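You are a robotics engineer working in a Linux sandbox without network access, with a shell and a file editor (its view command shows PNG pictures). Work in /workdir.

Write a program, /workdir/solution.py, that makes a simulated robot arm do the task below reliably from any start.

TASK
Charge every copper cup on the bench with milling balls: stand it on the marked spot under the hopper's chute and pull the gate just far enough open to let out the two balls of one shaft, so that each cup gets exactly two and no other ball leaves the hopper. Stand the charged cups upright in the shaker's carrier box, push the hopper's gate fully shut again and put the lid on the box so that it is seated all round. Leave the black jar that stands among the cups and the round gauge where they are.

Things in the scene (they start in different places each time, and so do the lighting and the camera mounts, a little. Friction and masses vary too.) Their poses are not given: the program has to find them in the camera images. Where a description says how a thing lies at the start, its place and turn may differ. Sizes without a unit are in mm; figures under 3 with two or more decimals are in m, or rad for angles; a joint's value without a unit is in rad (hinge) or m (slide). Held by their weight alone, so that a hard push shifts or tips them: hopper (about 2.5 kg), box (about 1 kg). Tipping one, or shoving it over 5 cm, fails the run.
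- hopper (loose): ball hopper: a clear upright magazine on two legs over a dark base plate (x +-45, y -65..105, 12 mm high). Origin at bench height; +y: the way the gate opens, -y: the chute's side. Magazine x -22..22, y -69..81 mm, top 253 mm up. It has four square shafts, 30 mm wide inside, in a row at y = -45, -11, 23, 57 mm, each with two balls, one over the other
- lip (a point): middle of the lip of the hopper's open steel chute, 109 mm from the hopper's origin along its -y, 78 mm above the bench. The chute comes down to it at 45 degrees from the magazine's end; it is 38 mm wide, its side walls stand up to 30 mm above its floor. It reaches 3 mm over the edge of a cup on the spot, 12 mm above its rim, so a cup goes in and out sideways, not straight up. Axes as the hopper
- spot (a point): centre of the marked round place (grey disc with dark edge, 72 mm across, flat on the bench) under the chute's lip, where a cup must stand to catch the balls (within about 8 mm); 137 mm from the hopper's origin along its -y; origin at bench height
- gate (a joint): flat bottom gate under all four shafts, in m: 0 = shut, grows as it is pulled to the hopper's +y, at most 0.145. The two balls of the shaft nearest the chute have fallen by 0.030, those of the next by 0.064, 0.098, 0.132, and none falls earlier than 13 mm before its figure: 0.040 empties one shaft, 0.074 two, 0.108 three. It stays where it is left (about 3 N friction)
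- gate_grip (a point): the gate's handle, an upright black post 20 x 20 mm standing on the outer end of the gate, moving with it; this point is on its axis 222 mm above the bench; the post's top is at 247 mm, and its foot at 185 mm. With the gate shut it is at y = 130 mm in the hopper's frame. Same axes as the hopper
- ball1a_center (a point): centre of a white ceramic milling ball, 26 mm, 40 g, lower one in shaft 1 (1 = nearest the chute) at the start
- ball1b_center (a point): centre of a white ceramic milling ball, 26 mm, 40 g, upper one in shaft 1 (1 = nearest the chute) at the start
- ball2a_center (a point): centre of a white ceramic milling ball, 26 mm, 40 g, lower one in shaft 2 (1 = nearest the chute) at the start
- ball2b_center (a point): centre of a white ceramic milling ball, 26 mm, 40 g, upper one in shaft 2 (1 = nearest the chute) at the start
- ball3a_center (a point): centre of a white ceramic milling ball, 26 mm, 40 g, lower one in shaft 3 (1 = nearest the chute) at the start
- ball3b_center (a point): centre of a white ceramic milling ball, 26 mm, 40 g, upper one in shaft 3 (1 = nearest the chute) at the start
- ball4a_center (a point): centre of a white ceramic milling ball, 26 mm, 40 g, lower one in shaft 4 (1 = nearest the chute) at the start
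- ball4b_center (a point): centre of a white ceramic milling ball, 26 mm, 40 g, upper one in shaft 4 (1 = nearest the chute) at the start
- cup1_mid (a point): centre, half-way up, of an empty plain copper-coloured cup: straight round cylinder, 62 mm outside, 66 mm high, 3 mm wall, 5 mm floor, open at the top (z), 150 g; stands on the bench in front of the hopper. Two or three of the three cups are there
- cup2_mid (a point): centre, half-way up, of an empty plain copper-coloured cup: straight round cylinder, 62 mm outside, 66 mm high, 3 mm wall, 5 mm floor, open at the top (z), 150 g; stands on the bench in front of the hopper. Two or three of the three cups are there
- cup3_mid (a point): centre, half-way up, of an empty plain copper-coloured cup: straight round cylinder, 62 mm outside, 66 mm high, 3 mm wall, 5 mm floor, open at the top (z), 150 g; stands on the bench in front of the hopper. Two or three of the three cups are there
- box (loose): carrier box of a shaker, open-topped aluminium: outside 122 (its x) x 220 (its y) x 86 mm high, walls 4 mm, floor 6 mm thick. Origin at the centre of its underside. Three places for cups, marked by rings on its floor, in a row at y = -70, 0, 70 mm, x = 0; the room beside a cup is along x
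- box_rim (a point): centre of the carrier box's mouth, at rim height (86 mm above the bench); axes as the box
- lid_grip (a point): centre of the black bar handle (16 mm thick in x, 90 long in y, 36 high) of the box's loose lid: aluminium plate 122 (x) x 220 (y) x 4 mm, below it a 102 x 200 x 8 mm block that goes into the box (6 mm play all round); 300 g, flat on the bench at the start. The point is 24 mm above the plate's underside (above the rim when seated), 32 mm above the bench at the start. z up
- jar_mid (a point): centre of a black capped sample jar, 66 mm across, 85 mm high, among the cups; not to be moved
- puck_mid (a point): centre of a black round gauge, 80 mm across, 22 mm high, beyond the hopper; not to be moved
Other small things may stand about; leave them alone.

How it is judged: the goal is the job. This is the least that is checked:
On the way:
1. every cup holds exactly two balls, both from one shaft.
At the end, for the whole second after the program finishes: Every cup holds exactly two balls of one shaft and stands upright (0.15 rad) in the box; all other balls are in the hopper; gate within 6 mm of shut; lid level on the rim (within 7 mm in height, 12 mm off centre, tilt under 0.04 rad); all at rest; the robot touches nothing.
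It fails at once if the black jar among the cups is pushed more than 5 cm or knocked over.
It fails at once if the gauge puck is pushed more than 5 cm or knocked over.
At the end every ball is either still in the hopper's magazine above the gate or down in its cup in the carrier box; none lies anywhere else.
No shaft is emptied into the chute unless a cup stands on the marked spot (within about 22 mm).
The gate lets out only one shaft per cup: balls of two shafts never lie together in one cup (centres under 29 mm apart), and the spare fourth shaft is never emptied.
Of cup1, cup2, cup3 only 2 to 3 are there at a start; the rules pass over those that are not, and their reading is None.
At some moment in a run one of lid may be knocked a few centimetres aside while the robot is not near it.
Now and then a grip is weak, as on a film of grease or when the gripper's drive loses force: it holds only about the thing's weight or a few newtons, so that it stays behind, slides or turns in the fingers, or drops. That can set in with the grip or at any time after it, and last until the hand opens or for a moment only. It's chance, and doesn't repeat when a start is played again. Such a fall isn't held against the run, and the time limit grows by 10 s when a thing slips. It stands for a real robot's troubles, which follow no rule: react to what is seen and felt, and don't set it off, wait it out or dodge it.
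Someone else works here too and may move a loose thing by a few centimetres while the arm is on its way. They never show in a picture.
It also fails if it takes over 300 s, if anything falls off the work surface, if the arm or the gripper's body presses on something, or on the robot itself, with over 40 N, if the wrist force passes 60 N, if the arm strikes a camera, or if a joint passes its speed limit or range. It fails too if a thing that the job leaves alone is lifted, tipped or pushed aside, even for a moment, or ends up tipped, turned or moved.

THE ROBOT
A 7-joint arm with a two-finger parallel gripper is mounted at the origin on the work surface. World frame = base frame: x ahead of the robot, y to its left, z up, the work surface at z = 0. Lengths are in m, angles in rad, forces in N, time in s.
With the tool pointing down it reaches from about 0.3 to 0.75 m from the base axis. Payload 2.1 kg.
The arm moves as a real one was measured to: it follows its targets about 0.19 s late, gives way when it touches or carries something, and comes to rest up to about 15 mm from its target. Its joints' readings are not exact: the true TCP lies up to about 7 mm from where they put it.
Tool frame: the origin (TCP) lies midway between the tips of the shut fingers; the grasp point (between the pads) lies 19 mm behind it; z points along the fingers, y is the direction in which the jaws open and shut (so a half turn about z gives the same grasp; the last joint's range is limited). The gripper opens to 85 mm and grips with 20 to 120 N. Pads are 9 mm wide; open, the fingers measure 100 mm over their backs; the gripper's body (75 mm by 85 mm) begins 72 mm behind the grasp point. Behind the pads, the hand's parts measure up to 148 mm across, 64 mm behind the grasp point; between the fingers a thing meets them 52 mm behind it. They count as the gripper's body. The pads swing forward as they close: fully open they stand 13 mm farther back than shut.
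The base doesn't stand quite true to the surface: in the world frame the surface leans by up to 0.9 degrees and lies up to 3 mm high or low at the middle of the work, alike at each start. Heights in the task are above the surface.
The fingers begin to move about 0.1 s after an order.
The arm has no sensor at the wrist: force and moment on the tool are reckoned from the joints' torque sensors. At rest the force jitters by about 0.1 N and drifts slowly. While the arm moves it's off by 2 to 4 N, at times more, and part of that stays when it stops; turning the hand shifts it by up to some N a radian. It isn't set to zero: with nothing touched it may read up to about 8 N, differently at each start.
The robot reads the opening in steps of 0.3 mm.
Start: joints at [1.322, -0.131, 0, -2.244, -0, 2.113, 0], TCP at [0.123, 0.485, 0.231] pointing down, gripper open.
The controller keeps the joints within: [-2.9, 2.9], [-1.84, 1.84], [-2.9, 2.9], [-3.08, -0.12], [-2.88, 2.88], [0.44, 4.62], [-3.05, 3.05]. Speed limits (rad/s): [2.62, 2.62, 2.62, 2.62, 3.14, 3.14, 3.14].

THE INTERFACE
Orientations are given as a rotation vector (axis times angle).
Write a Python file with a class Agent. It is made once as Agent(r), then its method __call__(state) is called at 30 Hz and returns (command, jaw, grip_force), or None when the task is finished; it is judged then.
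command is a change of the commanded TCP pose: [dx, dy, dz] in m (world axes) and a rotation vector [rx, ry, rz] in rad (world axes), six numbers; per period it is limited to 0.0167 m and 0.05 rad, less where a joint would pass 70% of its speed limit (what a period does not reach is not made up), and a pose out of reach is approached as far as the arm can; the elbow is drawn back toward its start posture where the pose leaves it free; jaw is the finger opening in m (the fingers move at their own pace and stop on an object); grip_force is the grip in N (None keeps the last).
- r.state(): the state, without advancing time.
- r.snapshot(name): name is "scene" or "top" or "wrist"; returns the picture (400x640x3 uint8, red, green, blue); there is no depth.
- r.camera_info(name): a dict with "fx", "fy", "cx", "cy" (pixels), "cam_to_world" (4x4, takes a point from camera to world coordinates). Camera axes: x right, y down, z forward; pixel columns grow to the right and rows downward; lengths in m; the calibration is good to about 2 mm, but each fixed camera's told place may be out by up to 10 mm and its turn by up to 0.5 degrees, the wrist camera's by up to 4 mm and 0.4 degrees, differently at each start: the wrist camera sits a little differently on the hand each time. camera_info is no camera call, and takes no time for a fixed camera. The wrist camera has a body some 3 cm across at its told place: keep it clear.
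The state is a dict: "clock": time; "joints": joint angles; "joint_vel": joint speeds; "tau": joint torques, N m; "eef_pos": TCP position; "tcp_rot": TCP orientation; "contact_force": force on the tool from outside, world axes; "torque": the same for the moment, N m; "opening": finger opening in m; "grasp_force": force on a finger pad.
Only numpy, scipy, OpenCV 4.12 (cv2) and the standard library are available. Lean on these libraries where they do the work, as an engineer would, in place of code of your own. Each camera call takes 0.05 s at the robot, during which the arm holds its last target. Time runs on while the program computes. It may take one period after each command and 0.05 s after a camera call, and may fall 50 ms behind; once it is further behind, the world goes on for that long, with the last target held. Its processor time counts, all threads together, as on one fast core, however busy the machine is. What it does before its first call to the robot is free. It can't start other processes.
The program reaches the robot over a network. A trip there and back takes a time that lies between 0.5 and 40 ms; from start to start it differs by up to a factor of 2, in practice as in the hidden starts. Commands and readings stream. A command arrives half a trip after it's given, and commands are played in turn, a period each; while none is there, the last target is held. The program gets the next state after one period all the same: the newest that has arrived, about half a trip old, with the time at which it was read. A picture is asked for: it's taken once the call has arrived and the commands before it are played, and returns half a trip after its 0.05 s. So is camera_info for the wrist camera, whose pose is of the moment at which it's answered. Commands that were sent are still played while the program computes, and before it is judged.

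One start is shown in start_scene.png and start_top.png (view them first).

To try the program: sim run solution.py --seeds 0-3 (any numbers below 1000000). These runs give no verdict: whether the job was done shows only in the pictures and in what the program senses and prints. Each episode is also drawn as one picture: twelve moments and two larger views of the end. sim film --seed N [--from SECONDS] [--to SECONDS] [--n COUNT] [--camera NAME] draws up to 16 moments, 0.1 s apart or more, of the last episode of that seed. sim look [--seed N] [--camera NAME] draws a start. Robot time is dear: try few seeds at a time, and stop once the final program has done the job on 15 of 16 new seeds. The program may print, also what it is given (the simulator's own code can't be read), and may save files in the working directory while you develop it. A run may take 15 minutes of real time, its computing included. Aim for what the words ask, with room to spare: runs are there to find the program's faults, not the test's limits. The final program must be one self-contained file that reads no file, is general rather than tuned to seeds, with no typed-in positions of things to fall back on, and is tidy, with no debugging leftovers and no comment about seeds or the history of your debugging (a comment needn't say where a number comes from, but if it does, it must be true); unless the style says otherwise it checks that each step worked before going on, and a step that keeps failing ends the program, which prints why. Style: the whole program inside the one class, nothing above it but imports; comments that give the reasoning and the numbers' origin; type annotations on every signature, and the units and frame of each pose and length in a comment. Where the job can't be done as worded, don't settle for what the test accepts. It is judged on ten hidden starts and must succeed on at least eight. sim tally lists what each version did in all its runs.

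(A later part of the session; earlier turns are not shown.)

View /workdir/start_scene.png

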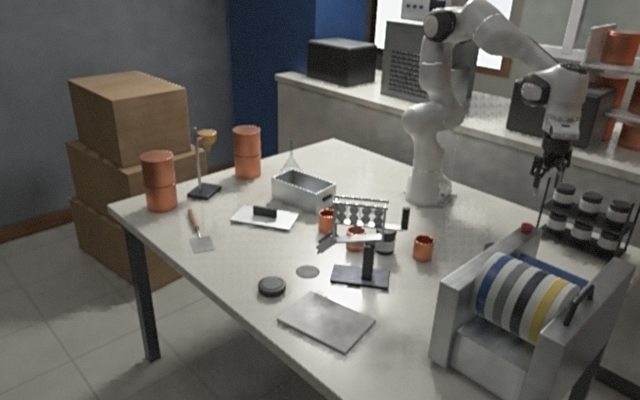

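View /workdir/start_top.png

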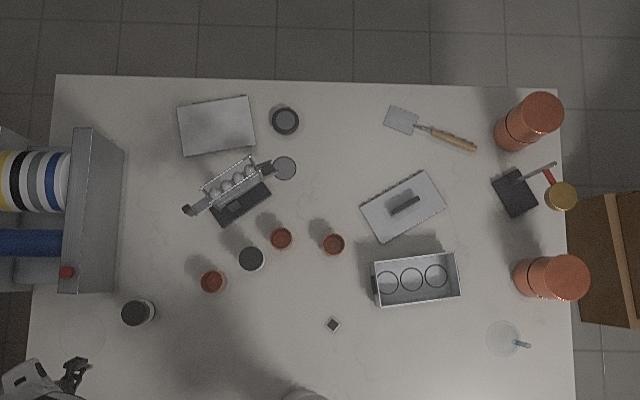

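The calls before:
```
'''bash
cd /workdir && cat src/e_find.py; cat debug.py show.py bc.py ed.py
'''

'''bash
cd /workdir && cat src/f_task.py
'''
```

```text
    # ------------------------------------------------------------------ finding things

    def all_of(self, kind: str) -> list:
        return [thing for thing in self.things if thing.kind == kind]

    def stowed(self) -> list:
        return [thing for thing in self.things if thing.stowed]

    def spot(self) -> np.ndarray:
        """The marked spot, bench frame, m."""
        return self.hopper.outward((0, self.SPOT_Y, 0))

    def in_box(self, thing: Thing) -> bool:
        return bool((np.abs(self.box.inward(thing.pose[:3, 3])[:2]) < (0.04, 0.09)).all())

    def top_view(self) -> View:
        """A picture from the top camera, with its place mended as far as is known."""
        image, info = self.robot.snapshot("top"), self.robot.camera_info("top")
        camera = np.linalg.inv(self.BENCH) @ info["cam_to_world"]
        camera[:2, 3] += self.top_shift
        return self.View(image, info, camera)

    def calibrate(self) -> None:
        """Finds how the wrist camera really sits (tool frame, m) from where the pads show.

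        The pads are where the work is done, so a shift that puts them right also takes up
        most of the camera's small turn.
        """
        image, info = self.robot.snapshot("wrist"), self.robot.camera_info("wrist")
        self.told_mount = np.linalg.inv(self.BENCH @ self.measured()) @ info["cam_to_world"]
        view = self.View(image, info, self.told_mount)
        fits = [view.fit(self.Thing("pads", self.upright((x, y, 0))), self.looks["pads"],
                         (0.005, 0.005, 0.003, 0, 0, 0, 0), (6, 4, 2, 2))
                for x, y in product((-0.002, 0.002), repeat=2)]
        pads = max(fits, key=lambda fit: fit.support)
        self.mount = self.told_mount
        if pads.support > 0.6:
            self.mount = np.linalg.inv(pads.pose) @ self.told_mount

    def look(self) -> Generator:
        """Comes to rest and returns a wrist picture with the hand masked out."""
        yield from self.settle(0.005)
        image, info = self.robot.snapshot("wrist"), self.robot.camera_info("wrist")
        tool = np.linalg.inv(self.BENCH) @ info["cam_to_world"] @ np.linalg.inv(self.told_mount)
        view = self.View(image, info, tool @ self.mount)
        view.tcp = tool[:3, 3]
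        for *centre, radius in self.hand(self.state["opening"]):
            if centre[2] > -0.115:
                point = (tool @ (*centre, 1))[:3]
                depth = (point - view.camera[:3, 3]) @ view.camera[:3, 2]
                cv2.circle(view.clear, view.project(point).astype(int).tolist(),
                           int(view.focal[0] * radius / depth) + 5, 0, -1)
        if self.held:
            self.check_hold(view, tool)
        return view

    def check_hold(self, view: View, tool: np.ndarray) -> None:
        """Measures how the held thing sits in the hand (tool: its pose, m), then masks it."""
        thing = self.held
        thing.pose = tool @ self.hold
        # A cup hangs from the pads and stays upright, but the lid can pitch between them.
        freedom = (0.003, 0.003, 0.005, 0.04 if thing is self.lid else 0.01, 0.01, 0.02, 0)
        starts = [(drop, 0.0) for drop in (0, 0.006, 0.012, 0.018, 0.024)]
        if thing is self.lid:
            starts += product((0.005, 0.015), (-0.16, -0.08, 0.08, 0.16))
        best = replace(thing, support=0.0)
        for drop, pitch in starts:
            if best.support < 0.65:
                start = self.shifted(thing.pose, np.r_[0, 0, -drop, pitch * thing.pose[:3, 0]])
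                fit = view.fit(replace(thing, pose=start), self.looks[thing.kind], freedom)
                best = max(best, fit, key=lambda f: f.support)
        thing.support = best.support
        if best.support < 0.35:
            self.failing = True
            raise self.Mishap(f"the {thing.kind} has turned in the hand")
        thing.pose, self.hold = best.pose, np.linalg.inv(tool) @ best.pose
        for part in self.looks[thing.kind]:
            outline = thing.outward(np.c_[1.05 * part.outline, np.zeros(len(part.outline))])
            view.hide(view.clear, outline[:, :2], *(thing.pose[2, 3] + np.array([part.low, part.high])))

    def room_for(self, thing: Thing, places: np.ndarray) -> np.ndarray:
        """Which places (bench frame, m) a thing could be at, given where the others are."""
        others = [other for other in self.things if other.kind in ("hopper", "box", "lid")]
        if thing in others:
            return np.ones(places.shape[:-1], bool)
        # Only half the radius is asked for, as the others' places are not exact either.
        solids = self.solids([thing] + [t for t in others if t.kind != "hopper"])
        return self.distances(places + (0, 0, 0.01), solids) > 0.015

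    def find(self, view: View, thing: Thing, reach: float = 0.05) -> bool:
        """Seeks a thing within reach (m) of its known place, and notes where it is if found."""
        parts, large = self.looks[thing.kind], thing.kind in ("hopper", "box", "lid")
        # The hopper and the box hide parts of themselves.
        view.solids = self.solids([] if thing.kind in ("hopper", "box") else [thing])
        height = 0.0
        if thing.kind in ("cup", "lid") and self.in_box(thing):
            height = self.BOX_FLOOR if thing.kind == "cup" else self.LID_SEAT
        start = replace(thing, pose=self.upright((*thing.xy, height), thing.yaw))
        turns = np.arange(-12, 13) * 0.025 if large else np.zeros(1)
        score, yaws, places = view.search(start, parts, (reach, reach), thing.yaw + turns, 0.002)
        best = np.unravel_index(np.where(self.room_for(thing, places), score, -1).argmax(), score.shape)
        # The true tool can be tilted by a degree from its reading; a large thing shows that.
        tilt = 0.015 if large and view.tcp is not None else 0.003
        freedom = (0.005, 0.005, 0.005 if large else 0.003, tilt, tilt, 0.03 * large, 0.004)
        fit = view.fit(start, parts, freedom)
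        moved = view.fit(replace(start, pose=self.upright(places[best], yaws[best])), parts, freedom)
        # It takes better evidence to believe that a thing has moved.
        if moved.support > fit.support + 0.1 * (np.linalg.norm(moved.xy - thing.xy) > 0.012):
            fit = moved
        # A rim has two edges and a shadow a third, so the fit is shaken out of a wrong one.
        ray = fit.pose[:3, 3] - view.camera[:3, 3]
        ways = (-ray / ray[2], fit.pose[:3, 1], fit.pose[:3, 0])
        for size, way, sign in product((0.005, 0.009), ways, (1, -1)):
            if large and 0.2 < fit.support < (0.88 if size < 0.006 else 0.75):
                shaken = replace(fit, pose=self.upright(fit.pose[:3, 3] + sign * size * way, fit.yaw))
                fit = max(fit, view.fit(shaken, parts, freedom), key=lambda f: f.support)
        if fit.support < 0.4:
            return False
        thing.tilt = float(np.linalg.norm(fit.pose[:2, 2]))
        if thing.kind in ("hopper", "box") and view.tcp is not None:
            # These two stand level, so the tilt is the hand's: it is taken out of the picture
            # by a turn about the TCP, where the camera was calibrated.
            level = self.shifted(np.eye(4), np.r_[view.tcp, np.cross(fit.pose[:3, 2], (0, 0, 1))])
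            level = level @ self.upright(-view.tcp)
            view.camera, fit.pose = level @ view.camera, level @ fit.pose
        before, thing.pose = thing.pose, self.upright(fit.pose[:3, 3], fit.yaw)
        thing.gate, thing.support = fit.gate, fit.support
        if thing is self.box:
            for cup in self.stowed():
                cup.pose = thing.pose @ np.linalg.inv(before) @ cup.pose
        return True

    def measure(self, *things: Thing) -> Generator:
        """Takes a wrist picture, in which these things must be found; returns the picture.

        The things near the hand are measured too, since the joints' errors cancel only
        between things seen in the same picture.
        """
        view = yield from self.look()
        for thing in things:
            if not self.find(view, thing):
                if not self.held and thing.kind in ("cup", "lid"):
                    self.lost = thing
                raise self.Mishap(f"the {thing.kind} is not to be seen where it was")
        for other in self.things[1:]:
            gap = self.distances(np.r_[self.stance[:2], 0.01], self.solids(set(self.things) - {other}))
            if other in (*things, self.held) or other.stowed or gap > 0.09:
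                continue
            # Without its handle in sight, the lid is too easily mistaken for its shadow.
            handle = view.project(other.outward([[(0, y, 0.05) for y in (-0.04, 0, 0.04)]]))
            if other is not self.lid or view.read(view.clear, handle).sum() >= 2:
                self.find(view, other, 0.05 if other.kind in ("cup", "lid") else 0.012)
        return view

    def glance(self) -> None:
        """Notes from the top, where the arm does not hide them, if the lid or a waiting cup
        has been shifted by more than that camera's error."""
        view = self.top_view()
        for thing in [self.lid, *self.all_of("cup")]:
            known = thing.pose
            if thing is not self.held and not (thing.on_spot or self.in_box(thing)):
                found = self.find(view, thing, 0.07 if thing is self.lid else 0.045)
                if not (found and thing.support > 0.55 and np.linalg.norm(thing.xy - known[:2, 3]) > 0.018):
                    thing.pose = known

    def count_balls(self, view: View, cup: Thing) -> Optional[int]:
        """The balls in a cup, from the white share of the level through their centres; None if
        too little of that is in sight. One ball covers (13 / 28)^2 = 0.22 of it."""
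        level = np.array([(x, y, 0.018) for x, y in product(np.arange(-28, 29) / 1000, repeat=2)
                          if np.hypot(x, y) < 0.028])
        points = cup.outward(level)
        eye = cup.inward(view.camera[:3, 3])
        at_rim = level + (eye - level) * (0.066 - 0.018) / (eye[2] - 0.018)
        view.solids = self.solids([cup])
        pixels = view.project(points)[None]
        seen = ((np.linalg.norm(at_rim[:, :2], axis=1) < 0.027)
                & (view.read(view.in_sight(cup.pose[2, 3] + 0.066), pixels)[0] > 0))
        if seen.mean() < 0.6:
            return None
        # The copper's tint varies with the light and the balls mirror it, so a ball is what
        # is much paler than the reddest part of this same cup.
        red, green, _ = view.read(view.rgb, pixels)[0][seen].T
        paleness = green / np.maximum(red, 0.01)
        copper = np.percentile(paleness, 15)
        return round(float((paleness > copper + 0.42 * (1 - copper)).sum() / len(level) / 0.21))

    def discover(self, view: View, kind: str, least: float, most: int) -> None:
        """Adds up to most things of a kind that score least or more anywhere in reach."""
        parts = self.looks[kind]
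        # The hopper's chute points to the box's side; the box and lid repeat after a half turn.
        yaws = np.arange(-1.57, 1.57, 0.05) if kind in ("hopper", "box", "lid") else [0.0]
        view.solids = np.zeros((0, 8))
        middle = self.Thing(kind, self.upright((0.55, 0, 0)))
        score, yaws, places = view.search(middle, parts, (0.33, 0.5), yaws, 0.003)
        for _ in range(most):
            for other in self.things[1:]:
                gap = 0.09 if other.kind in ("box", "lid") and kind in ("box", "lid") else 0.05
                score[np.linalg.norm(places[..., :2] - other.xy, axis=-1) < gap] = -1
                if other.kind == "hopper" and kind in ("jar", "puck"):  # the spot looks alike
                    score[np.linalg.norm(places - self.spot(), axis=-1) < 0.025] = -1
            best = np.unravel_index(score.argmax(), score.shape)
            if score[best] >= least:
                self.things.append(self.Thing(kind, self.upright(places[best], yaws[best]),
                                              support=float(score[best])))

    def take_stock(self, view: View) -> None:
        """Finds all things in the first picture from the top.

        Each least score lies below what the real things got in trials. A second jar stands at
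        the edge of the work area, and is avoided too.
        """
        for kind, least, most in (("box", 0.45, 1), ("hopper", 0.2, 1), ("lid", 0.45, 1),
                                  ("cup", 0.19, 3), ("puck", 0.5, 1), ("jar", 0.55, 2)):
            self.discover(view, kind, least, most)
            if kind != "puck" and not self.all_of(kind):
                raise self.Failure(f"no {kind} is to be seen")
            if kind in ("box", "hopper", "lid"):
                setattr(self, kind, self.things[-1])

    def survey(self) -> Generator:
        """Finds everything from the top, then again with the wrist camera.

        The top camera's told pose can put things 25 mm off, but all alike; the wrist picture
        gives that shift, which then also mends the things that it does not show.
        """
        self.top_shift = np.zeros(2)  # bench frame, m
        self.overview = self.top_view()
        self.calibrate()
        self.take_stock(self.overview)
        middle = np.mean([self.spot()[:2], *(cup.xy for cup in self.all_of("cup"))], axis=0)
        # 0.36 m clears the hopper by 0.1 m; upright, the camera looks about 70 mm ahead.
        above = np.array([np.clip(middle[0] - 0.01, 0.42, 0.6), middle[1], 0.36, 0, 0])
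        yield from self.follow(self.timed([np.r_[self.stance[:2], above[2], self.stance[3:]], above],
                                          0.38, 0.5), 20.0)
        view = yield from self.look()
        things = self.things[1:]
        before = [thing.pose.copy() for thing in things]
        shifts = [thing.xy - pose[:2, 3] for thing, pose in zip(things, before)
                  if self.find(view, thing, 0.04)]
        if not shifts:
            raise self.Failure("the wrist camera does not show what the top camera did")
        self.top_shift = np.median(shifts, axis=0)
        self.overview.camera[:2, 3] += self.top_shift
        for thing, pose in zip(things, before):
            thing.pose = self.shifted(pose, np.r_[self.top_shift, 0, 0, 0, 0])
        self.clutter = self.find_clutter(self.overview)
        for thing in things:
            self.find(view, thing, 0.015)

    def find_clutter(self, view: View) -> np.ndarray:
        """Low blocks (as from solids) wherever a top picture has edges of no known thing."""
        view.solids = self.solids(self.all_of("fence"))
        unknown = cv2.erode(view.in_sight(-0.01), np.ones((11, 11), np.uint8))
        slope = cv2.magnitude(cv2.Sobel(view.grey, -1, 1, 0), cv2.Sobel(view.grey, -1, 0, 1))
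        marks = cv2.dilate(((slope > 0.7) * unknown).astype(np.uint8), np.ones((5, 5), np.uint8))
        grid = np.stack(np.meshgrid(np.arange(0.24, 0.9, 0.015), np.arange(-0.55, 0.55, 0.015), [0.0]),
                        axis=-1)[:, :, 0]
        return np.array([(x, y, 0, 0.005, 0.005, 0, 0.03, 0)
                         for x, y, _ in grid[view.read(marks, view.project(grid)) > 0]],
                        np.float32).reshape(-1, 8)



import pickle, os, time
_Base = Agent
class Agent(_Base):
    def __init__(s, r):
        s.log=[]; s.views=[]; s.dir='/workdir/runs/%d'%(time.time()*1000%1e9); os.makedirs(s.dir); print('DIR',s.dir); s.k=0
        s.txt=open(s.dir+'/log.txt','w',buffering=1); s.num=open(s.dir+'/num.bin','wb',buffering=0)
        super().__init__(r)
    def say(s,*a): print('%.1f'%s.state['clock'],*a,file=s.txt)
    def __call__(s, st):
        o=super().__call__(st)
        s.num.write(np.r_[st['clock'],s.stance,s.twist(s.expected,s.BENCH@s.measured()),st['contact_force'],st['opening'],st['grasp_force'],s.integral,st['joints'],s.held is not None].tobytes())
        return o
    def keep(s,view,image,tag):
        s.k+=1; view.k=s.k; s.say('VIEW',s.k,tag,s.stance.round(3))
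        np.save(f'{s.dir}/{s.k}.npy',image); s.cur=view
    def find(s,view,thing,*a,**k):
        b=thing.pose[:3,3].copy(); ok=super().find(view,thing,*a,**k)
        s.say('  find',view.k,thing.kind,ok,(thing.pose[:3,3]*1e3).round(1),'d',((thing.pose[:3,3]-b)*1e3).round(1),'yaw %.1f g %.1f'%(thing.yaw*57.3,thing.gate*1e3),'sup %.2f tilt %.3f'%(thing.support,thing.tilt) if ok else [round(x,2) for x in view.sups[-2:]])
        return ok
    def check_hold(s,view,tool):
        try: super().check_hold(view,tool)
        finally: s.say('  hold',((s.hold@(0,0,s.GRIPS[s.held.kind].height,1))[:3]*1e3).round(1),'sup %.2f'%s.held.support,'tilt',s.held.pose[:2,2].round(3))
    def count_balls(s,view,cup):
        n=super().count_balls(view,cup); s.say('  balls',n); return n
    def touch_down(s,f):
        d=yield from super().touch_down(f); s.say('touch %.1f'%(d*1e3),'xyerr',((s.measured()[:2,3]-s.stance[:2])*1e3).round(1)); return d
    def find_gate(s,v):
        super().find_gate(v); s.say('  gate %.1f'%(s.hopper.gate*1e3),[round(x,2) for x in v.sups[-11:]])
    def put(s,site,*a):
        s.say('PUT',site.stance.round(3),site.opening,np.round(site.empty_way,3).tolist(),np.round(site.laden_way,3).tolist(),round(site.merit,4)); yield from super().put(site,*a)
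    def close_hand(s,*a):
        s.say('close',s.stance.round(3),((s.measured()[:3,3]-s.stance[:3])*1e3).round(1)); yield from super().close_hand(*a); s.say('closed',s.state['opening'],s.state['grasp_force'])
    def next_step(s):
        g=super().next_step(); s.say('STEP',g and g.__name__); return g
def _mi(s,m):
    Exception.__init__(s,m); _cur[0].say('MISHAP',m)
_Base.Mishap.__init__=_mi
np.set_printoptions(suppress=True,linewidth=200)
_V=_Base.View; _cur=[]
class _View(_V):
    def __init__(v,image,info,camera):
        super().__init__(image,info,camera); v.sups=[]
        if _cur:
            a=_cur[0]; a.k+=1; v.k=a.k; a.say('VIEW',a.k,a.stance.round(3)); v.f=open(f'{a.dir}/{a.k}.pkl','wb',buffering=0); pickle.dump((image,info,camera,a.state['opening']),v.f)
    def fit(v,start,parts,*a,**k):
        t=super().fit(start,parts,*a,**k); v.sups.append(t.support)
        if _cur: pickle.dump((t.kind,len(parts),t.pose,t.gate,t.support,v.solids,np.packbits(v.clear)),v.f)
        return t
Agent.View=_View
_i=Agent.__init__
def _init(s,r): _cur[:]=[s]; _i(s,r)
Agent.__init__=_init
import sys,pickle,numpy as np,cv2,glob
import solution; A=solution.Agent
a=A.__new__(A); LK=a.make_looks()
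d=sys.argv[1]; d=sorted(glob.glob('runs/*'))[-1] if d=='last' else 'runs/'+d
ims=[]
for k in sys.argv[2:]:
    f=open(f'{d}/{k}.pkl','rb'); im,info,cam,op=pickle.load(f); v=A.View(im,info,cam); o=(255*(im[...,::-1]/255)**.8).astype('u1').copy(); fits=[]
    while True:
        try: fits.append(pickle.load(f))
        except EOFError: break
    keep=[]
    for t in sorted(fits,key=lambda t:-t[4]):
        if not any(t[0]==u[0] and t[1]==u[1] and np.linalg.norm(t[2][:2,3]-u[2][:2,3])<.05 for u in keep): keep.append(t)
    for kind,n,pose,gate,sup,sol,clear in keep:
        v.solids=sol; v.clear=np.unpackbits(clear).reshape(400,640); th=A.Thing(kind,pose,gate); parts=LK[kind][:n]
        pts,g,nn,fd=v.edges(th,parts,[v.in_sight(pose[2,3]+p.high) for p in parts],2); px=v.project(th.outward(pts+np.outer(g,(0,gate,0))))
        for p,q in zip(px,fd): cv2.circle(o,tuple(np.round(p).astype(int).tolist()),0,(0,255,0) if np.linalg.norm(p-q)<1.5 else (255,0,255))
        c=v.project(pose[:3,3]); cv2.putText(o,'%s %.2f'%(kind,sup),tuple(np.clip(c,0,(560,395)).astype(int).tolist()),0,.4,(0,255,255))
    cv2.putText(o,k,(5,20),0,.7,(0,255,255),2); ims.append(o)
c=3 if len(ims)>6 else 2
while len(ims)%c: ims.append(ims[0]*0)
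cv2.imwrite('m.png',np.vstack([np.hstack(ims[i:i+c]) for i in range(0,len(ims),c)]))
import sys,pickle,numpy as np,cv2,glob,re
import solution; A=solution.Agent
np.set_printoptions(precision=2,suppress=True,linewidth=200)
out=[]
for d in sys.argv[1:]:
  k=None
  for l in open(d+'/log.txt'):
    m=re.search(r'find (\d+) cup True',l)
    if m and (k is None or k[0]!=m[1]): k=(m[1],np.array(re.search(r'\[(.*?)\]',l)[1].split(),float)/1e3)
    if 'balls' in l:
        im,info,cam,op=pickle.load(open(f'{d}/{k[0]}.pkl','rb')); v=A.View(im,info,cam)
        x,y=np.meshgrid(np.arange(-28,29)/1e3,np.arange(-28,29)/1e3); P=np.stack([x,y,x*0+.018],-1)+k[1]; c=v.read(v.rgb,v.project(P)); r=(c[...,1]/c[...,0]); m=np.hypot(x,y)<.028
        print(d,k[0],l.split()[-1],np.array([(r[m]>t).mean() for t in (.5,.55,.6,.65,.7,.75,.8)]),np.percentile(r[m],[20,50]))
        out.append(np.vstack([np.clip(c[...,::-1]*220,0,255),np.repeat(np.clip((r-.3)*400,0,255)[...,None],3,2)]))
while len(out)%16: out.append(out[0]*0)
cv2.imwrite('m.png',cv2.resize(np.vstack([np.hstack(out[i:i+16]) for i in range(0,len(out),16)]).astype('u1'),None,fx=2,fy=2))
def sub(f,a,b,n=1):
    p='src/'+[x for x in __import__('os').listdir('src') if x.startswith(f)][0]; s=open(p).read()
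    assert s.count(a)>=1,('missing',a[:60]); assert n==0 or s.count(a)==n,('count',s.count(a),a[:60]); open(p,'w').write(s.replace(a,b))
def between(f,a,b,new):
    p='src/'+[x for x in __import__('os').listdir('src') if x.startswith(f)][0]; s=open(p).read()
    i=s.index(a); j=s.index(b,i) if b else len(s); open(p,'w').write(s[:i]+new+s[j:])
```

```text
    # ------------------------------------------------------------------ handling

    def pick(self, thing: Thing, plan: Any) -> Generator:
        """Takes up a cup or the lid; plan() gives the Site for where it is known to stand."""
        site = plan()
        for _ in range(4):
            if not site:
                raise self.Mishap(f"there is no room to grasp the {thing.kind}")
            standoff = self.along(site.stance, site.empty_way)[0]
            self.jaw = site.opening
            yield from self.travel(standoff)
            view = yield from self.measure(thing)
            site = plan()
            if site and np.abs(self.along(site.stance, site.empty_way)[0] - standoff).max() < 0.012:
                break
        else:
            raise self.Mishap(f"the {thing.kind} does not stay where it was seen")
        if thing.kind == "cup":
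            self.check_charge(view, thing)
        yield from self.open_hand(site.opening)
        yield from self.glide([*self.along(site.stance, site.empty_way), site.stance])
        yield from self.settle(0.0015)
        grip = self.GRIPS[thing.kind]
        yield from self.close_hand(grip.width, 45.0)
        # The fingers have centred the thing between them.
        self.hold = np.linalg.inv(self.measured()) @ thing.pose
        self.hold[1, 3] -= (self.hold @ (0, 0, grip.height, 1))[1]
        self.held, thing.on_spot, thing.stowed = thing, False, False
        # Pictures before and after a short lift show whether the thing creeps in the fingers.
        yield from self.look()
        gripped, self.firm = self.hold, np.eye(6)
        yield from self.glide(self.along(site.stance, site.laden_way))
        yield from self.look()
        creep = self.twist(self.hold, gripped)[:3]
        if self.failing or np.linalg.norm(creep) > 0.002:
            self.failing = False
            yield from self.put(site._replace(stance=site.stance + (0, 0, creep[2], 0, 0)), np.inf)
            raise self.Mishap(f"the grip on the {thing.kind} was weak")

    def put(self, site: Site, leeway: float = 0.005) -> Generator:
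        """Sets the held thing down at a site, lets go and draws back.

        If it meets something more than leeway (m) too high, it is lifted again instead,
        unless the reason is that it has slid down in the fingers.
        """
        thing = self.held
        stops = self.along(site.stance, [*site.laden_way[::-1], (0, 0, 0.005)])
        if np.abs(stops[0] - self.stance).max() > 0.002:
            yield from self.travel(stops[0])
        yield from self.glide(stops[1:], 0.08)
        yield from self.settle(0.0012)
        too_high = yield from self.touch_down(site.stance[2])
        if too_high > leeway:
            planned = self.hold
            yield from self.look()
            if too_high - self.twist(self.hold, planned)[2] > leeway:
                self.firm = np.eye(6)
                yield from self.glide(stops[::-1])
                raise self.Mishap(f"the {thing.kind} came down {too_high:.3f} m too high")
        yield from self.open_hand(site.opening)
        self.firm = np.eye(6)
        thing.pose = self.upright(thing.pose[:3, 3], thing.yaw)
        yield from self.glide(self.along(self.stance, site.empty_way), 0.2)

    def check_charge(self, view: View, cup: Thing) -> None:
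        """Makes sure, if the picture shows it, that a cup holds what it should."""
        balls = self.count_balls(view, cup)
        if balls is not None and balls != 2 * cup.charged:
            raise self.Mishap(f"a cup holds {balls} balls instead of {2 * cup.charged}")

    def lid_yaws(self, yaw: float) -> list:
        """The tool's two yaws for the lid lying at a yaw: jaws across the handle."""
        skew = np.pi / 2
        if self.held is self.lid:
            skew = self.stance[3] - self.lid.yaw
        return [yaw + skew, yaw + skew + np.pi]

    def plan_lid(self, place: np.ndarray, ignore: Iterable[Thing] = ()) -> Optional[Site]:
        """The Site for the lid at a place (a pose, m)."""
        yaws = self.lid_yaws(np.arctan2(place[1, 0], place[0, 0]))
        leans = [self.stance[4]] if self.held else [0.0, 0.26, -0.26, 0.5, -0.5]
        return self.plan_site(self.lid, place, leans, self.stance[3], yaws, ignore)

    def plan_spot(self, cup: Thing, leans: Iterable[float], ignore: Iterable[Thing] = ()
                  ) -> Optional[Site]:
        """The Site for a cup on the spot, or up to 5 mm off it if something stands too near."""
        solids = self.solids([cup, *ignore])
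        places = self.spot() + np.c_[np.vstack([(0, 0), self.circle(0.0025, count=8),
                                                self.circle(0.005, count=12)]), np.zeros(21)]
        gaps = np.minimum(self.distances(places + (0, 0, 0.01), solids) - 0.031, 0.006)
        best = gaps.argmax()
        if gaps[best] < self.SCANT:
            return None
        away = self.hopper.yaw - np.copysign(np.pi / 2, next(iter(leans)))
        return self.plan_site(cup, self.upright(places[best]), leans, away, ignore=ignore)

    def plan_fetch(self, cup: Thing, ignore: Iterable[Thing] = ()) -> Optional[Site]:
        """The best grasp of a cup that also allows it to be stood on the spot."""
        best = None
        for lean in self.LEANS:
            if best and best.merit > self.AMPLE - 0.004 - 0.01 * abs(abs(lean) - self.LEANS[0]):
                break
            there = self.plan_spot(cup, [lean], ignore)
            here = there and self.plan_site(cup, cup.pose, [lean], there.stance[3], ignore=ignore)
            if here and (not best or min(here.merit, there.merit) > best.merit):
                best = here._replace(merit=min(here.merit, there.merit))
        return best

    def free_slot(self) -> np.ndarray:
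        """The pose (m) for the next cup in the box: the end rings first, then the middle one.

        The end cups go 1 mm inside their rings, which evens out the play (6 mm at the wall,
        7 mm between cups); the third goes midway between them as they really stand.
        """
        taken = [self.box.inward(other.pose[:3, 3])[1] for other in self.stowed()]
        y = np.mean(taken) if len(taken) == 2 else np.copysign(0.069, -sum(taken) if taken else -1)
        return self.upright(self.box.outward((0, y, self.BOX_FLOOR)))

    def plan_slot(self, cup: Thing, lean: float) -> Optional[Site]:
        """The Site for a cup in the box, with the jaws across the box, where there is room."""
        yaws = self.box.yaw + np.array([-np.pi / 2, np.pi / 2])
        return self.plan_site(cup, self.free_slot(), [lean], self.stance[3], yaws)

    def set_aside(self, thing: Thing) -> Generator:
        """Moves a cup or the lid to the nearest bare place that is well clear of the spot."""
        if self.held is not thing:
            yield from self.pick(thing, lambda: self.plan_lid(thing.pose) if thing is self.lid else
                                 self.plan_site(thing, thing.pose, self.LEANS, self.stance[3]))
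        keep_free = np.array([[*self.spot()[:2], 0, 0, 0, 0, 0.1, 0.055]], np.float32)
        solids = np.vstack([self.solids(), keep_free, self.clutter])
        turns, wanted = ((0, -0.4, 0.4, -0.8, 0.8), 0.014) if thing is self.lid else ((0,), 0.035)
        places = sorted(product(np.arange(0.36, 0.73, 0.02), np.arange(-0.42, 0.43, 0.02), turns),
                        key=lambda p: np.hypot(*(p[:2] - thing.xy)) + 0.05 * abs(p[2]))
        own = self.load(thing.kind, np.eye(4))
        for start in range(0, len(places), 100):
            poses = np.array([self.upright((x, y, 0), thing.yaw + turn)
                              for x, y, turn in places[start:start + 100]])
            points = own[:, :3] @ poses[:, :3, :3].transpose(0, 2, 1) + poses[:, None, :3, 3]
            for pose in poses[(self.distances(points, solids) - own[:, 3]).min(axis=1) > wanted]:
                if self.in_box(replace(thing, pose=pose)):
                    continue
                site = (self.plan_lid(pose) if thing is self.lid else
                        self.plan_site(thing, pose, [self.stance[4]], self.stance[3]))
                if site and site.merit > 0.006:
                    yield from self.put(site)
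                    yield from self.measure(thing)
                    return
        raise self.Failure(f"there is no free place for the {thing.kind}")

    # ------------------------------------------------------------------ the job's steps

    def fetch(self, waiting: list) -> Generator:
        """Stands one of the waiting cups on the spot, or moves what prevents that."""
        if not self.held:
            waiting = sorted(waiting, key=lambda cup: np.linalg.norm(cup.xy - self.spot()[:2]))
            cup = next((cup for cup in waiting if (site := self.plan_fetch(cup)) and site.merit > 0.002),
                       None)
            if not cup:
                yield from self.make_room(waiting)
                return
            yield from self.pick(cup, lambda: self.plan_fetch(cup))
        cup, lean = self.held, self.stance[4]
        site = self.plan_spot(cup, [lean])
        if site:
            # From 70 mm back and 110 mm up, the spot shows beside the cup in the hand.
            back = self.hopper.outward((0, self.SPOT_Y - 0.07, 0.11)) - self.spot()
            yield from self.travel(self.along(site.stance, [back])[0])
            yield from self.measure(self.hopper)
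            site = self.plan_spot(cup, [lean])
        if not site:
            yield from self.set_aside(cup)
            return
        yield from self.put(site)
        yield from self.measure(cup, self.hopper)
        off = np.linalg.norm(cup.xy - self.spot()[:2])
        if off > 0.008:
            raise self.Mishap(f"the cup stands {off:.3f} m off the spot")
        cup.on_spot = True

    def make_room(self, waiting: list) -> Generator:
        """Sets aside the lid or a cup that keeps every waiting cup from the spot."""
        loose = sorted([self.lid, *waiting], key=lambda thing: self.distances(
            self.spot(), self.solids(set(self.things) - {thing})).item())
        if not self.plan_spot(waiting[0], self.LEANS, loose):
            raise self.Failure("something that must stay where it is leaves no room on the spot")
        for thing in loose:
            if (self.plan_lid(thing.pose) if thing is self.lid else
                    self.plan_site(thing, thing.pose, self.LEANS, self.stance[3])):
                yield from self.set_aside(thing)
                return
        raise self.Failure("there is no room to grasp a cup")

    def move_gate(self, goal: float, cup: Optional[Thing] = None) -> Generator:
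        """Sets the gate to goal (m); cup must stand on the spot for it.

        The jaws close along the gate's way, so the pull does not rest on friction.
        """
        hopper = self.hopper

        def at_post(gate: float, height: float) -> np.ndarray:
            """The stance with the pads' middle at a height (m) on the post's axis."""
            stance = np.r_[hopper.outward((0, self.POST_Y + gate, height)), hopper.yaw, lean]
            return stance + np.r_[0.016 * self.tools(stance)[0, :3, 2], 0, 0]

        # At 0.232 m the tips pass the gate plate and the knuckles pass the magazine's top by
        # 20 mm; at 0.30 m the tips are 35 mm above the post. 46 mm of opening fit beside the
        # magazine. Far out, the hand has to lean back toward the base.
        grip_height, look_height, opening = 0.232, 0.30, 0.046
        for lean in (0.0, -0.2, -0.4, -0.6):
            if self.elbow(np.array([at_post(gate, look_height) for gate in (hopper.gate, goal)])
                          ).max() < self.STRETCHED - 0.1:
                break
        # Fingers and arm flex under the pull and leave the gate about 4 mm behind the TCP's
        # reading; what one pull leaves over is added to the next.
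        self.jaw, pulled, extra = opening, False, 0.004 if cup else -0.004
        for _ in range(5):
            standoff = at_post(hopper.gate, look_height)
            yield from self.travel(standoff)
            view = yield from self.look()
            self.find_gate(view)
            if np.abs(at_post(hopper.gate, look_height) - standoff)[:2].max() > 0.012:
                continue
            if self.gate_zero is None:
                self.gate_zero = hopper.gate
            short = goal + self.gate_zero - hopper.gate
            if abs(short) < 0.006 if cup else pulled and short > -0.0035:
                return
            if pulled:
                extra = np.clip(extra + short, -0.008, 0.006)
            yield from self.glide([at_post(hopper.gate, z) for z in (look_height - 0.01, grip_height)])
            yield from self.settle(0.0015)
            yield from self.close_hand(0.020, 20.0)
            # Once the first balls may have dropped, they have also knocked the cup a little.
            if cup and short > 0.025:
                self.watch_cup(cup)
            # Only along the gate's way is the arm firm, so that it does not wrench the hopper.
            way, relaxed = np.r_[self.BENCH[:3, :3] @ hopper.pose[:3, 1], 0, 0, 0], self.integral
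            self.firm = np.outer(way, way)
            yield from self.glide([at_post(goal + self.gate_zero + extra, grip_height)], 0.07)
            yield from self.settle(0.003)
            hopper.gate, pulled = hopper.inward(self.measured()[:3, 3])[1] - self.POST_Y, True
            self.stance, self.integral = at_post(hopper.gate, grip_height), relaxed
            self.firm = np.zeros((6, 6))
            yield from self.open_hand(opening)
            self.firm = np.eye(6)
            yield from self.glide([at_post(hopper.gate, look_height)], 0.2)
        raise self.Mishap(f"the gate stays at {hopper.gate:.3f} m instead of {goal:.3f} m")

    def find_gate(self, view: View) -> None:
        """Measures the hopper and its gate in a picture from above the post."""
        hopper = self.hopper
        if not self.find(view, hopper):
            raise self.Mishap("the hopper is not to be seen where it was")
        fits = [view.fit(replace(hopper, gate=hopper.gate + change), self.looks["hopper"][:1],
                         (0.002, 0, 0.001, 0, 0, 0, 0.005)) for change in np.arange(-5, 6) * 0.005]
        post = max(fits, key=lambda fit: fit.support)
        if post.support < 0.4:
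            raise self.Mishap("the gate's post is not to be seen")
        hopper.pose, hopper.gate = post.pose, post.gate

    def watch_cup(self, cup: Thing) -> None:
        """A last check from the top, unless the arm hides them, that neither cup nor hopper
        has been moved. Within one picture that camera is good to about 4 mm."""
        known = [(thing, thing.pose, thing.gate) for thing in (cup, self.hopper)]
        view = self.top_view()
        if all([self.find(view, thing) for thing, _, _ in known]):
            if np.linalg.norm(cup.xy - self.spot()[:2]) > 0.012:
                cup.on_spot = False
                raise self.Mishap("the cup is no longer on the spot")
        for thing, pose, gate in known:
            thing.pose, thing.gate = pose, gate

    def charge(self, cup: Thing) -> Generator:
        """Empties the next shaft into the cup on the spot."""
        yield from self.move_gate(self.GATE_STOPS[self.shafts_emptied], cup)
        self.shafts_emptied += 1
        # The balls knock the cup 10 to 20 mm on, away from the chute.
        cup.charged, cup.on_spot = True, False
        cup.pose = self.shifted(cup.pose, np.r_[-0.013 * self.hopper.pose[:3, 1], 0, 0, 0])

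    def stow(self, cup: Thing) -> Generator:
        """Stands a charged cup in the box."""
        def plan() -> Optional[Agent.Site]:
            leans = [lean for lean in self.LEANS[:6] if self.plan_slot(cup, lean)]
            return self.plan_site(cup, cup.pose, leans or self.LEANS, self.hopper.yaw - np.pi / 2)

        if self.held is not cup:
            yield from self.pick(cup, plan)
        lean = self.stance[4]
        site = self.plan_slot(cup, lean)
        if site:
            # From nearer the middle, an end wall shows beside the cup in the hand.
            inward = 0.6 * (self.box.xy - self.free_slot()[:2, 3])
            yield from self.travel(self.along(site.stance, [(*inward, 0.105)])[0])
            yield from self.measure(self.box)
            site = self.plan_slot(cup, lean)
        if not site:
            yield from self.set_aside(cup)
            return
        yield from self.glide(self.along(site.stance, [(0, 0, 0.095)]))
        yield from self.settle(0.0012)
        yield from self.glide(self.along(site.stance, [(0, 0, 0.02)]), 0.09)
        yield from self.put(site)
        view = yield from self.measure(self.box, cup)
        self.accept(view, cup)

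    def accept(self, view: View, cup: Thing) -> None:
        """Counts a charged cup as stowed if it stands in the box where it leaves room for
        those still to come."""
        self.check_charge(view, cup)
        y = self.box.inward(cup.pose[:3, 3])[1]
        cups = len(self.all_of("cup"))
        # The middle cup needs 62 mm and 3 mm of play on each side.
        needed = 0.0 if len(self.stowed()) == cups - 1 else 0.065 if cups == 3 else 0.01
        if not self.in_box(cup) or abs(y) < needed:
            raise self.Mishap("a cup is not on its place in the box")
        cup.stowed = True

    def cover(self) -> Generator:
        """Puts the lid on the box and makes sure that it has dropped in."""
        lid, box = self.lid, self.box
        inside = [box, *self.all_of("cup")]
        if self.held is not lid:
            yield from self.pick(lid, lambda: self.plan_lid(lid.pose, inside if self.in_box(lid) else ()))

        def plan() -> Agent.Site:
            site = self.plan_lid(self.upright(box.outward((0, 0, self.LID_SEAT)), box.yaw), inside)
            if not site:
                raise self.Failure("there is no room to put the lid on")
            return site

        # From 100 mm to the side that it comes from, the lid leaves most of the box in sight.
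        side = np.copysign(0.1, box.inward(lid.pose[:3, 3])[0])
        yield from self.travel(self.along(plan().stance, [box.pose[:3, :3] @ (side, 0, 0.07)])[0])
        yield from self.measure(box)
        site = plan()
        yield from self.glide(self.along(site.stance, [(0, 0, 0.025)]), 0.2)
        yield from self.settle(0.0012)
        yield from self.put(site)
        # The block has 6 mm of play. Caught on the rim, it is further off than that and tilts
        # the lid by 0.04 rad or more. The box is now hidden, so its last pose has to serve.
        view = yield from self.look()
        if not self.find(view, lid):
            raise self.Mishap("the lid is not to be seen on the box")
        off = np.abs(np.abs(box.inward(lid.outward([(0, y, 0) for y in (-0.1, 0.1)]))[:, :2]) - (0, 0.1))
        if off.max() > 0.008 or lid.tilt > 0.034:
            raise self.Mishap(f"the lid lies {off.max():.3f} m off the box, tilted by {lid.tilt:.2f} rad")
        self.covered = True

    def set_down(self) -> Generator:
        """Stands the held thing on the bench at once, so that it can be gripped afresh."""
        thing, stance = self.held, self.straight_down()
        if stance is None:
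            self.failing = False
            yield from self.set_aside(thing)
            return
        yield from self.follow(self.timed(self.along(stance, [(0, 0, 0.012)]), 0.35, 0), 12.0)
        yield from self.touch_down(stance[2])
        yield from self.open_hand(self.GRIPS[thing.kind].openings[0])
        self.firm = np.eye(6)
        thing.pose = self.upright(thing.pose[:3, 3], thing.yaw)
        yield from self.glide(self.along(self.stance, [-0.07 * self.measured()[:3, 2]]), 0.2)

    def seek(self, thing: Thing) -> Generator:
        """Finds a thing again that has fallen or is not where it was, from higher and higher."""
        self.jaw = self.FULL_OPEN
        for height, reach in ((0.16, 0.08), (0.34, 0.2)):
            spheres, solids = self.hand(self.FULL_OPEN), self.solids([thing])
            options = np.array([self.within_reach(np.r_[thing.xy, height, self.stance[3] + turn, lean])
                                for turn, lean in ((0, self.stance[4]), (0, 0.26), (0, -0.26))])
            roomy = options[self.clearance(options, spheres, solids) > 0.015]
            if len(roomy):
                yield from self.travel(roomy[0])
                view = yield from self.look()
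                if self.find(view, thing, reach):
                    self.lost = None
                    if thing.charged and self.in_box(thing):
                        self.find(view, self.box)
                        self.accept(view, thing)
                    return
        raise self.Mishap(f"the {thing.kind} is not to be seen standing anywhere near")

    def next_step(self) -> Optional[Generator]:
        """The step that the state of things calls for; None once the job is done."""
        self.firm = np.eye(6)
        if self.held and self.state["opening"] < self.GRIPS[self.held.kind].width - 0.007:
            self.lost, self.held, self.failing = self.held, None, False
            self.lost.pose = self.upright((*self.lost.xy, 0), self.lost.yaw)
        if self.held and self.failing:
            return self.set_down()
        if self.lost:
            return self.seek(self.lost)
        if self.covered:
            return None
        self.glance()
        cups = [cup for cup in self.all_of("cup") if not cup.stowed]
        if cups and self.held is self.lid:
            return self.set_aside(self.lid)
        for cup in cups:
            if cup.charged:
                return self.stow(cup)
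        for cup in cups:
            if cup.on_spot:
                return self.charge(cup)
        if cups:
            return self.fetch(cups)
        return self.cover() if self.gate_shut else self.shut_gate()

    def shut_gate(self) -> Generator:
        yield from self.move_gate(0.0)
        self.gate_shut = True

    def run(self) -> Generator:
        """The whole job, step by step. After a mishap the next step is chosen afresh."""
        yield from self.survey()
        progress, mishaps = None, 0
        while step := self.next_step():
            try:
                yield from step
            except self.Mishap as mishap:
                reached = (self.shafts_emptied, len(self.stowed()), self.gate_shut)
                progress, mishaps = reached, 1 + mishaps * (reached == progress)
                if mishaps == 6:
                    raise self.Failure(f"six tries brought no progress; last, {mishap}") from mishap
                print(f"{self.state['clock']:.0f} s: {mishap}; trying again")
        print(f"Done: {self.shafts_emptied} cups charged and boxed, gate shut, lid seated.")
```

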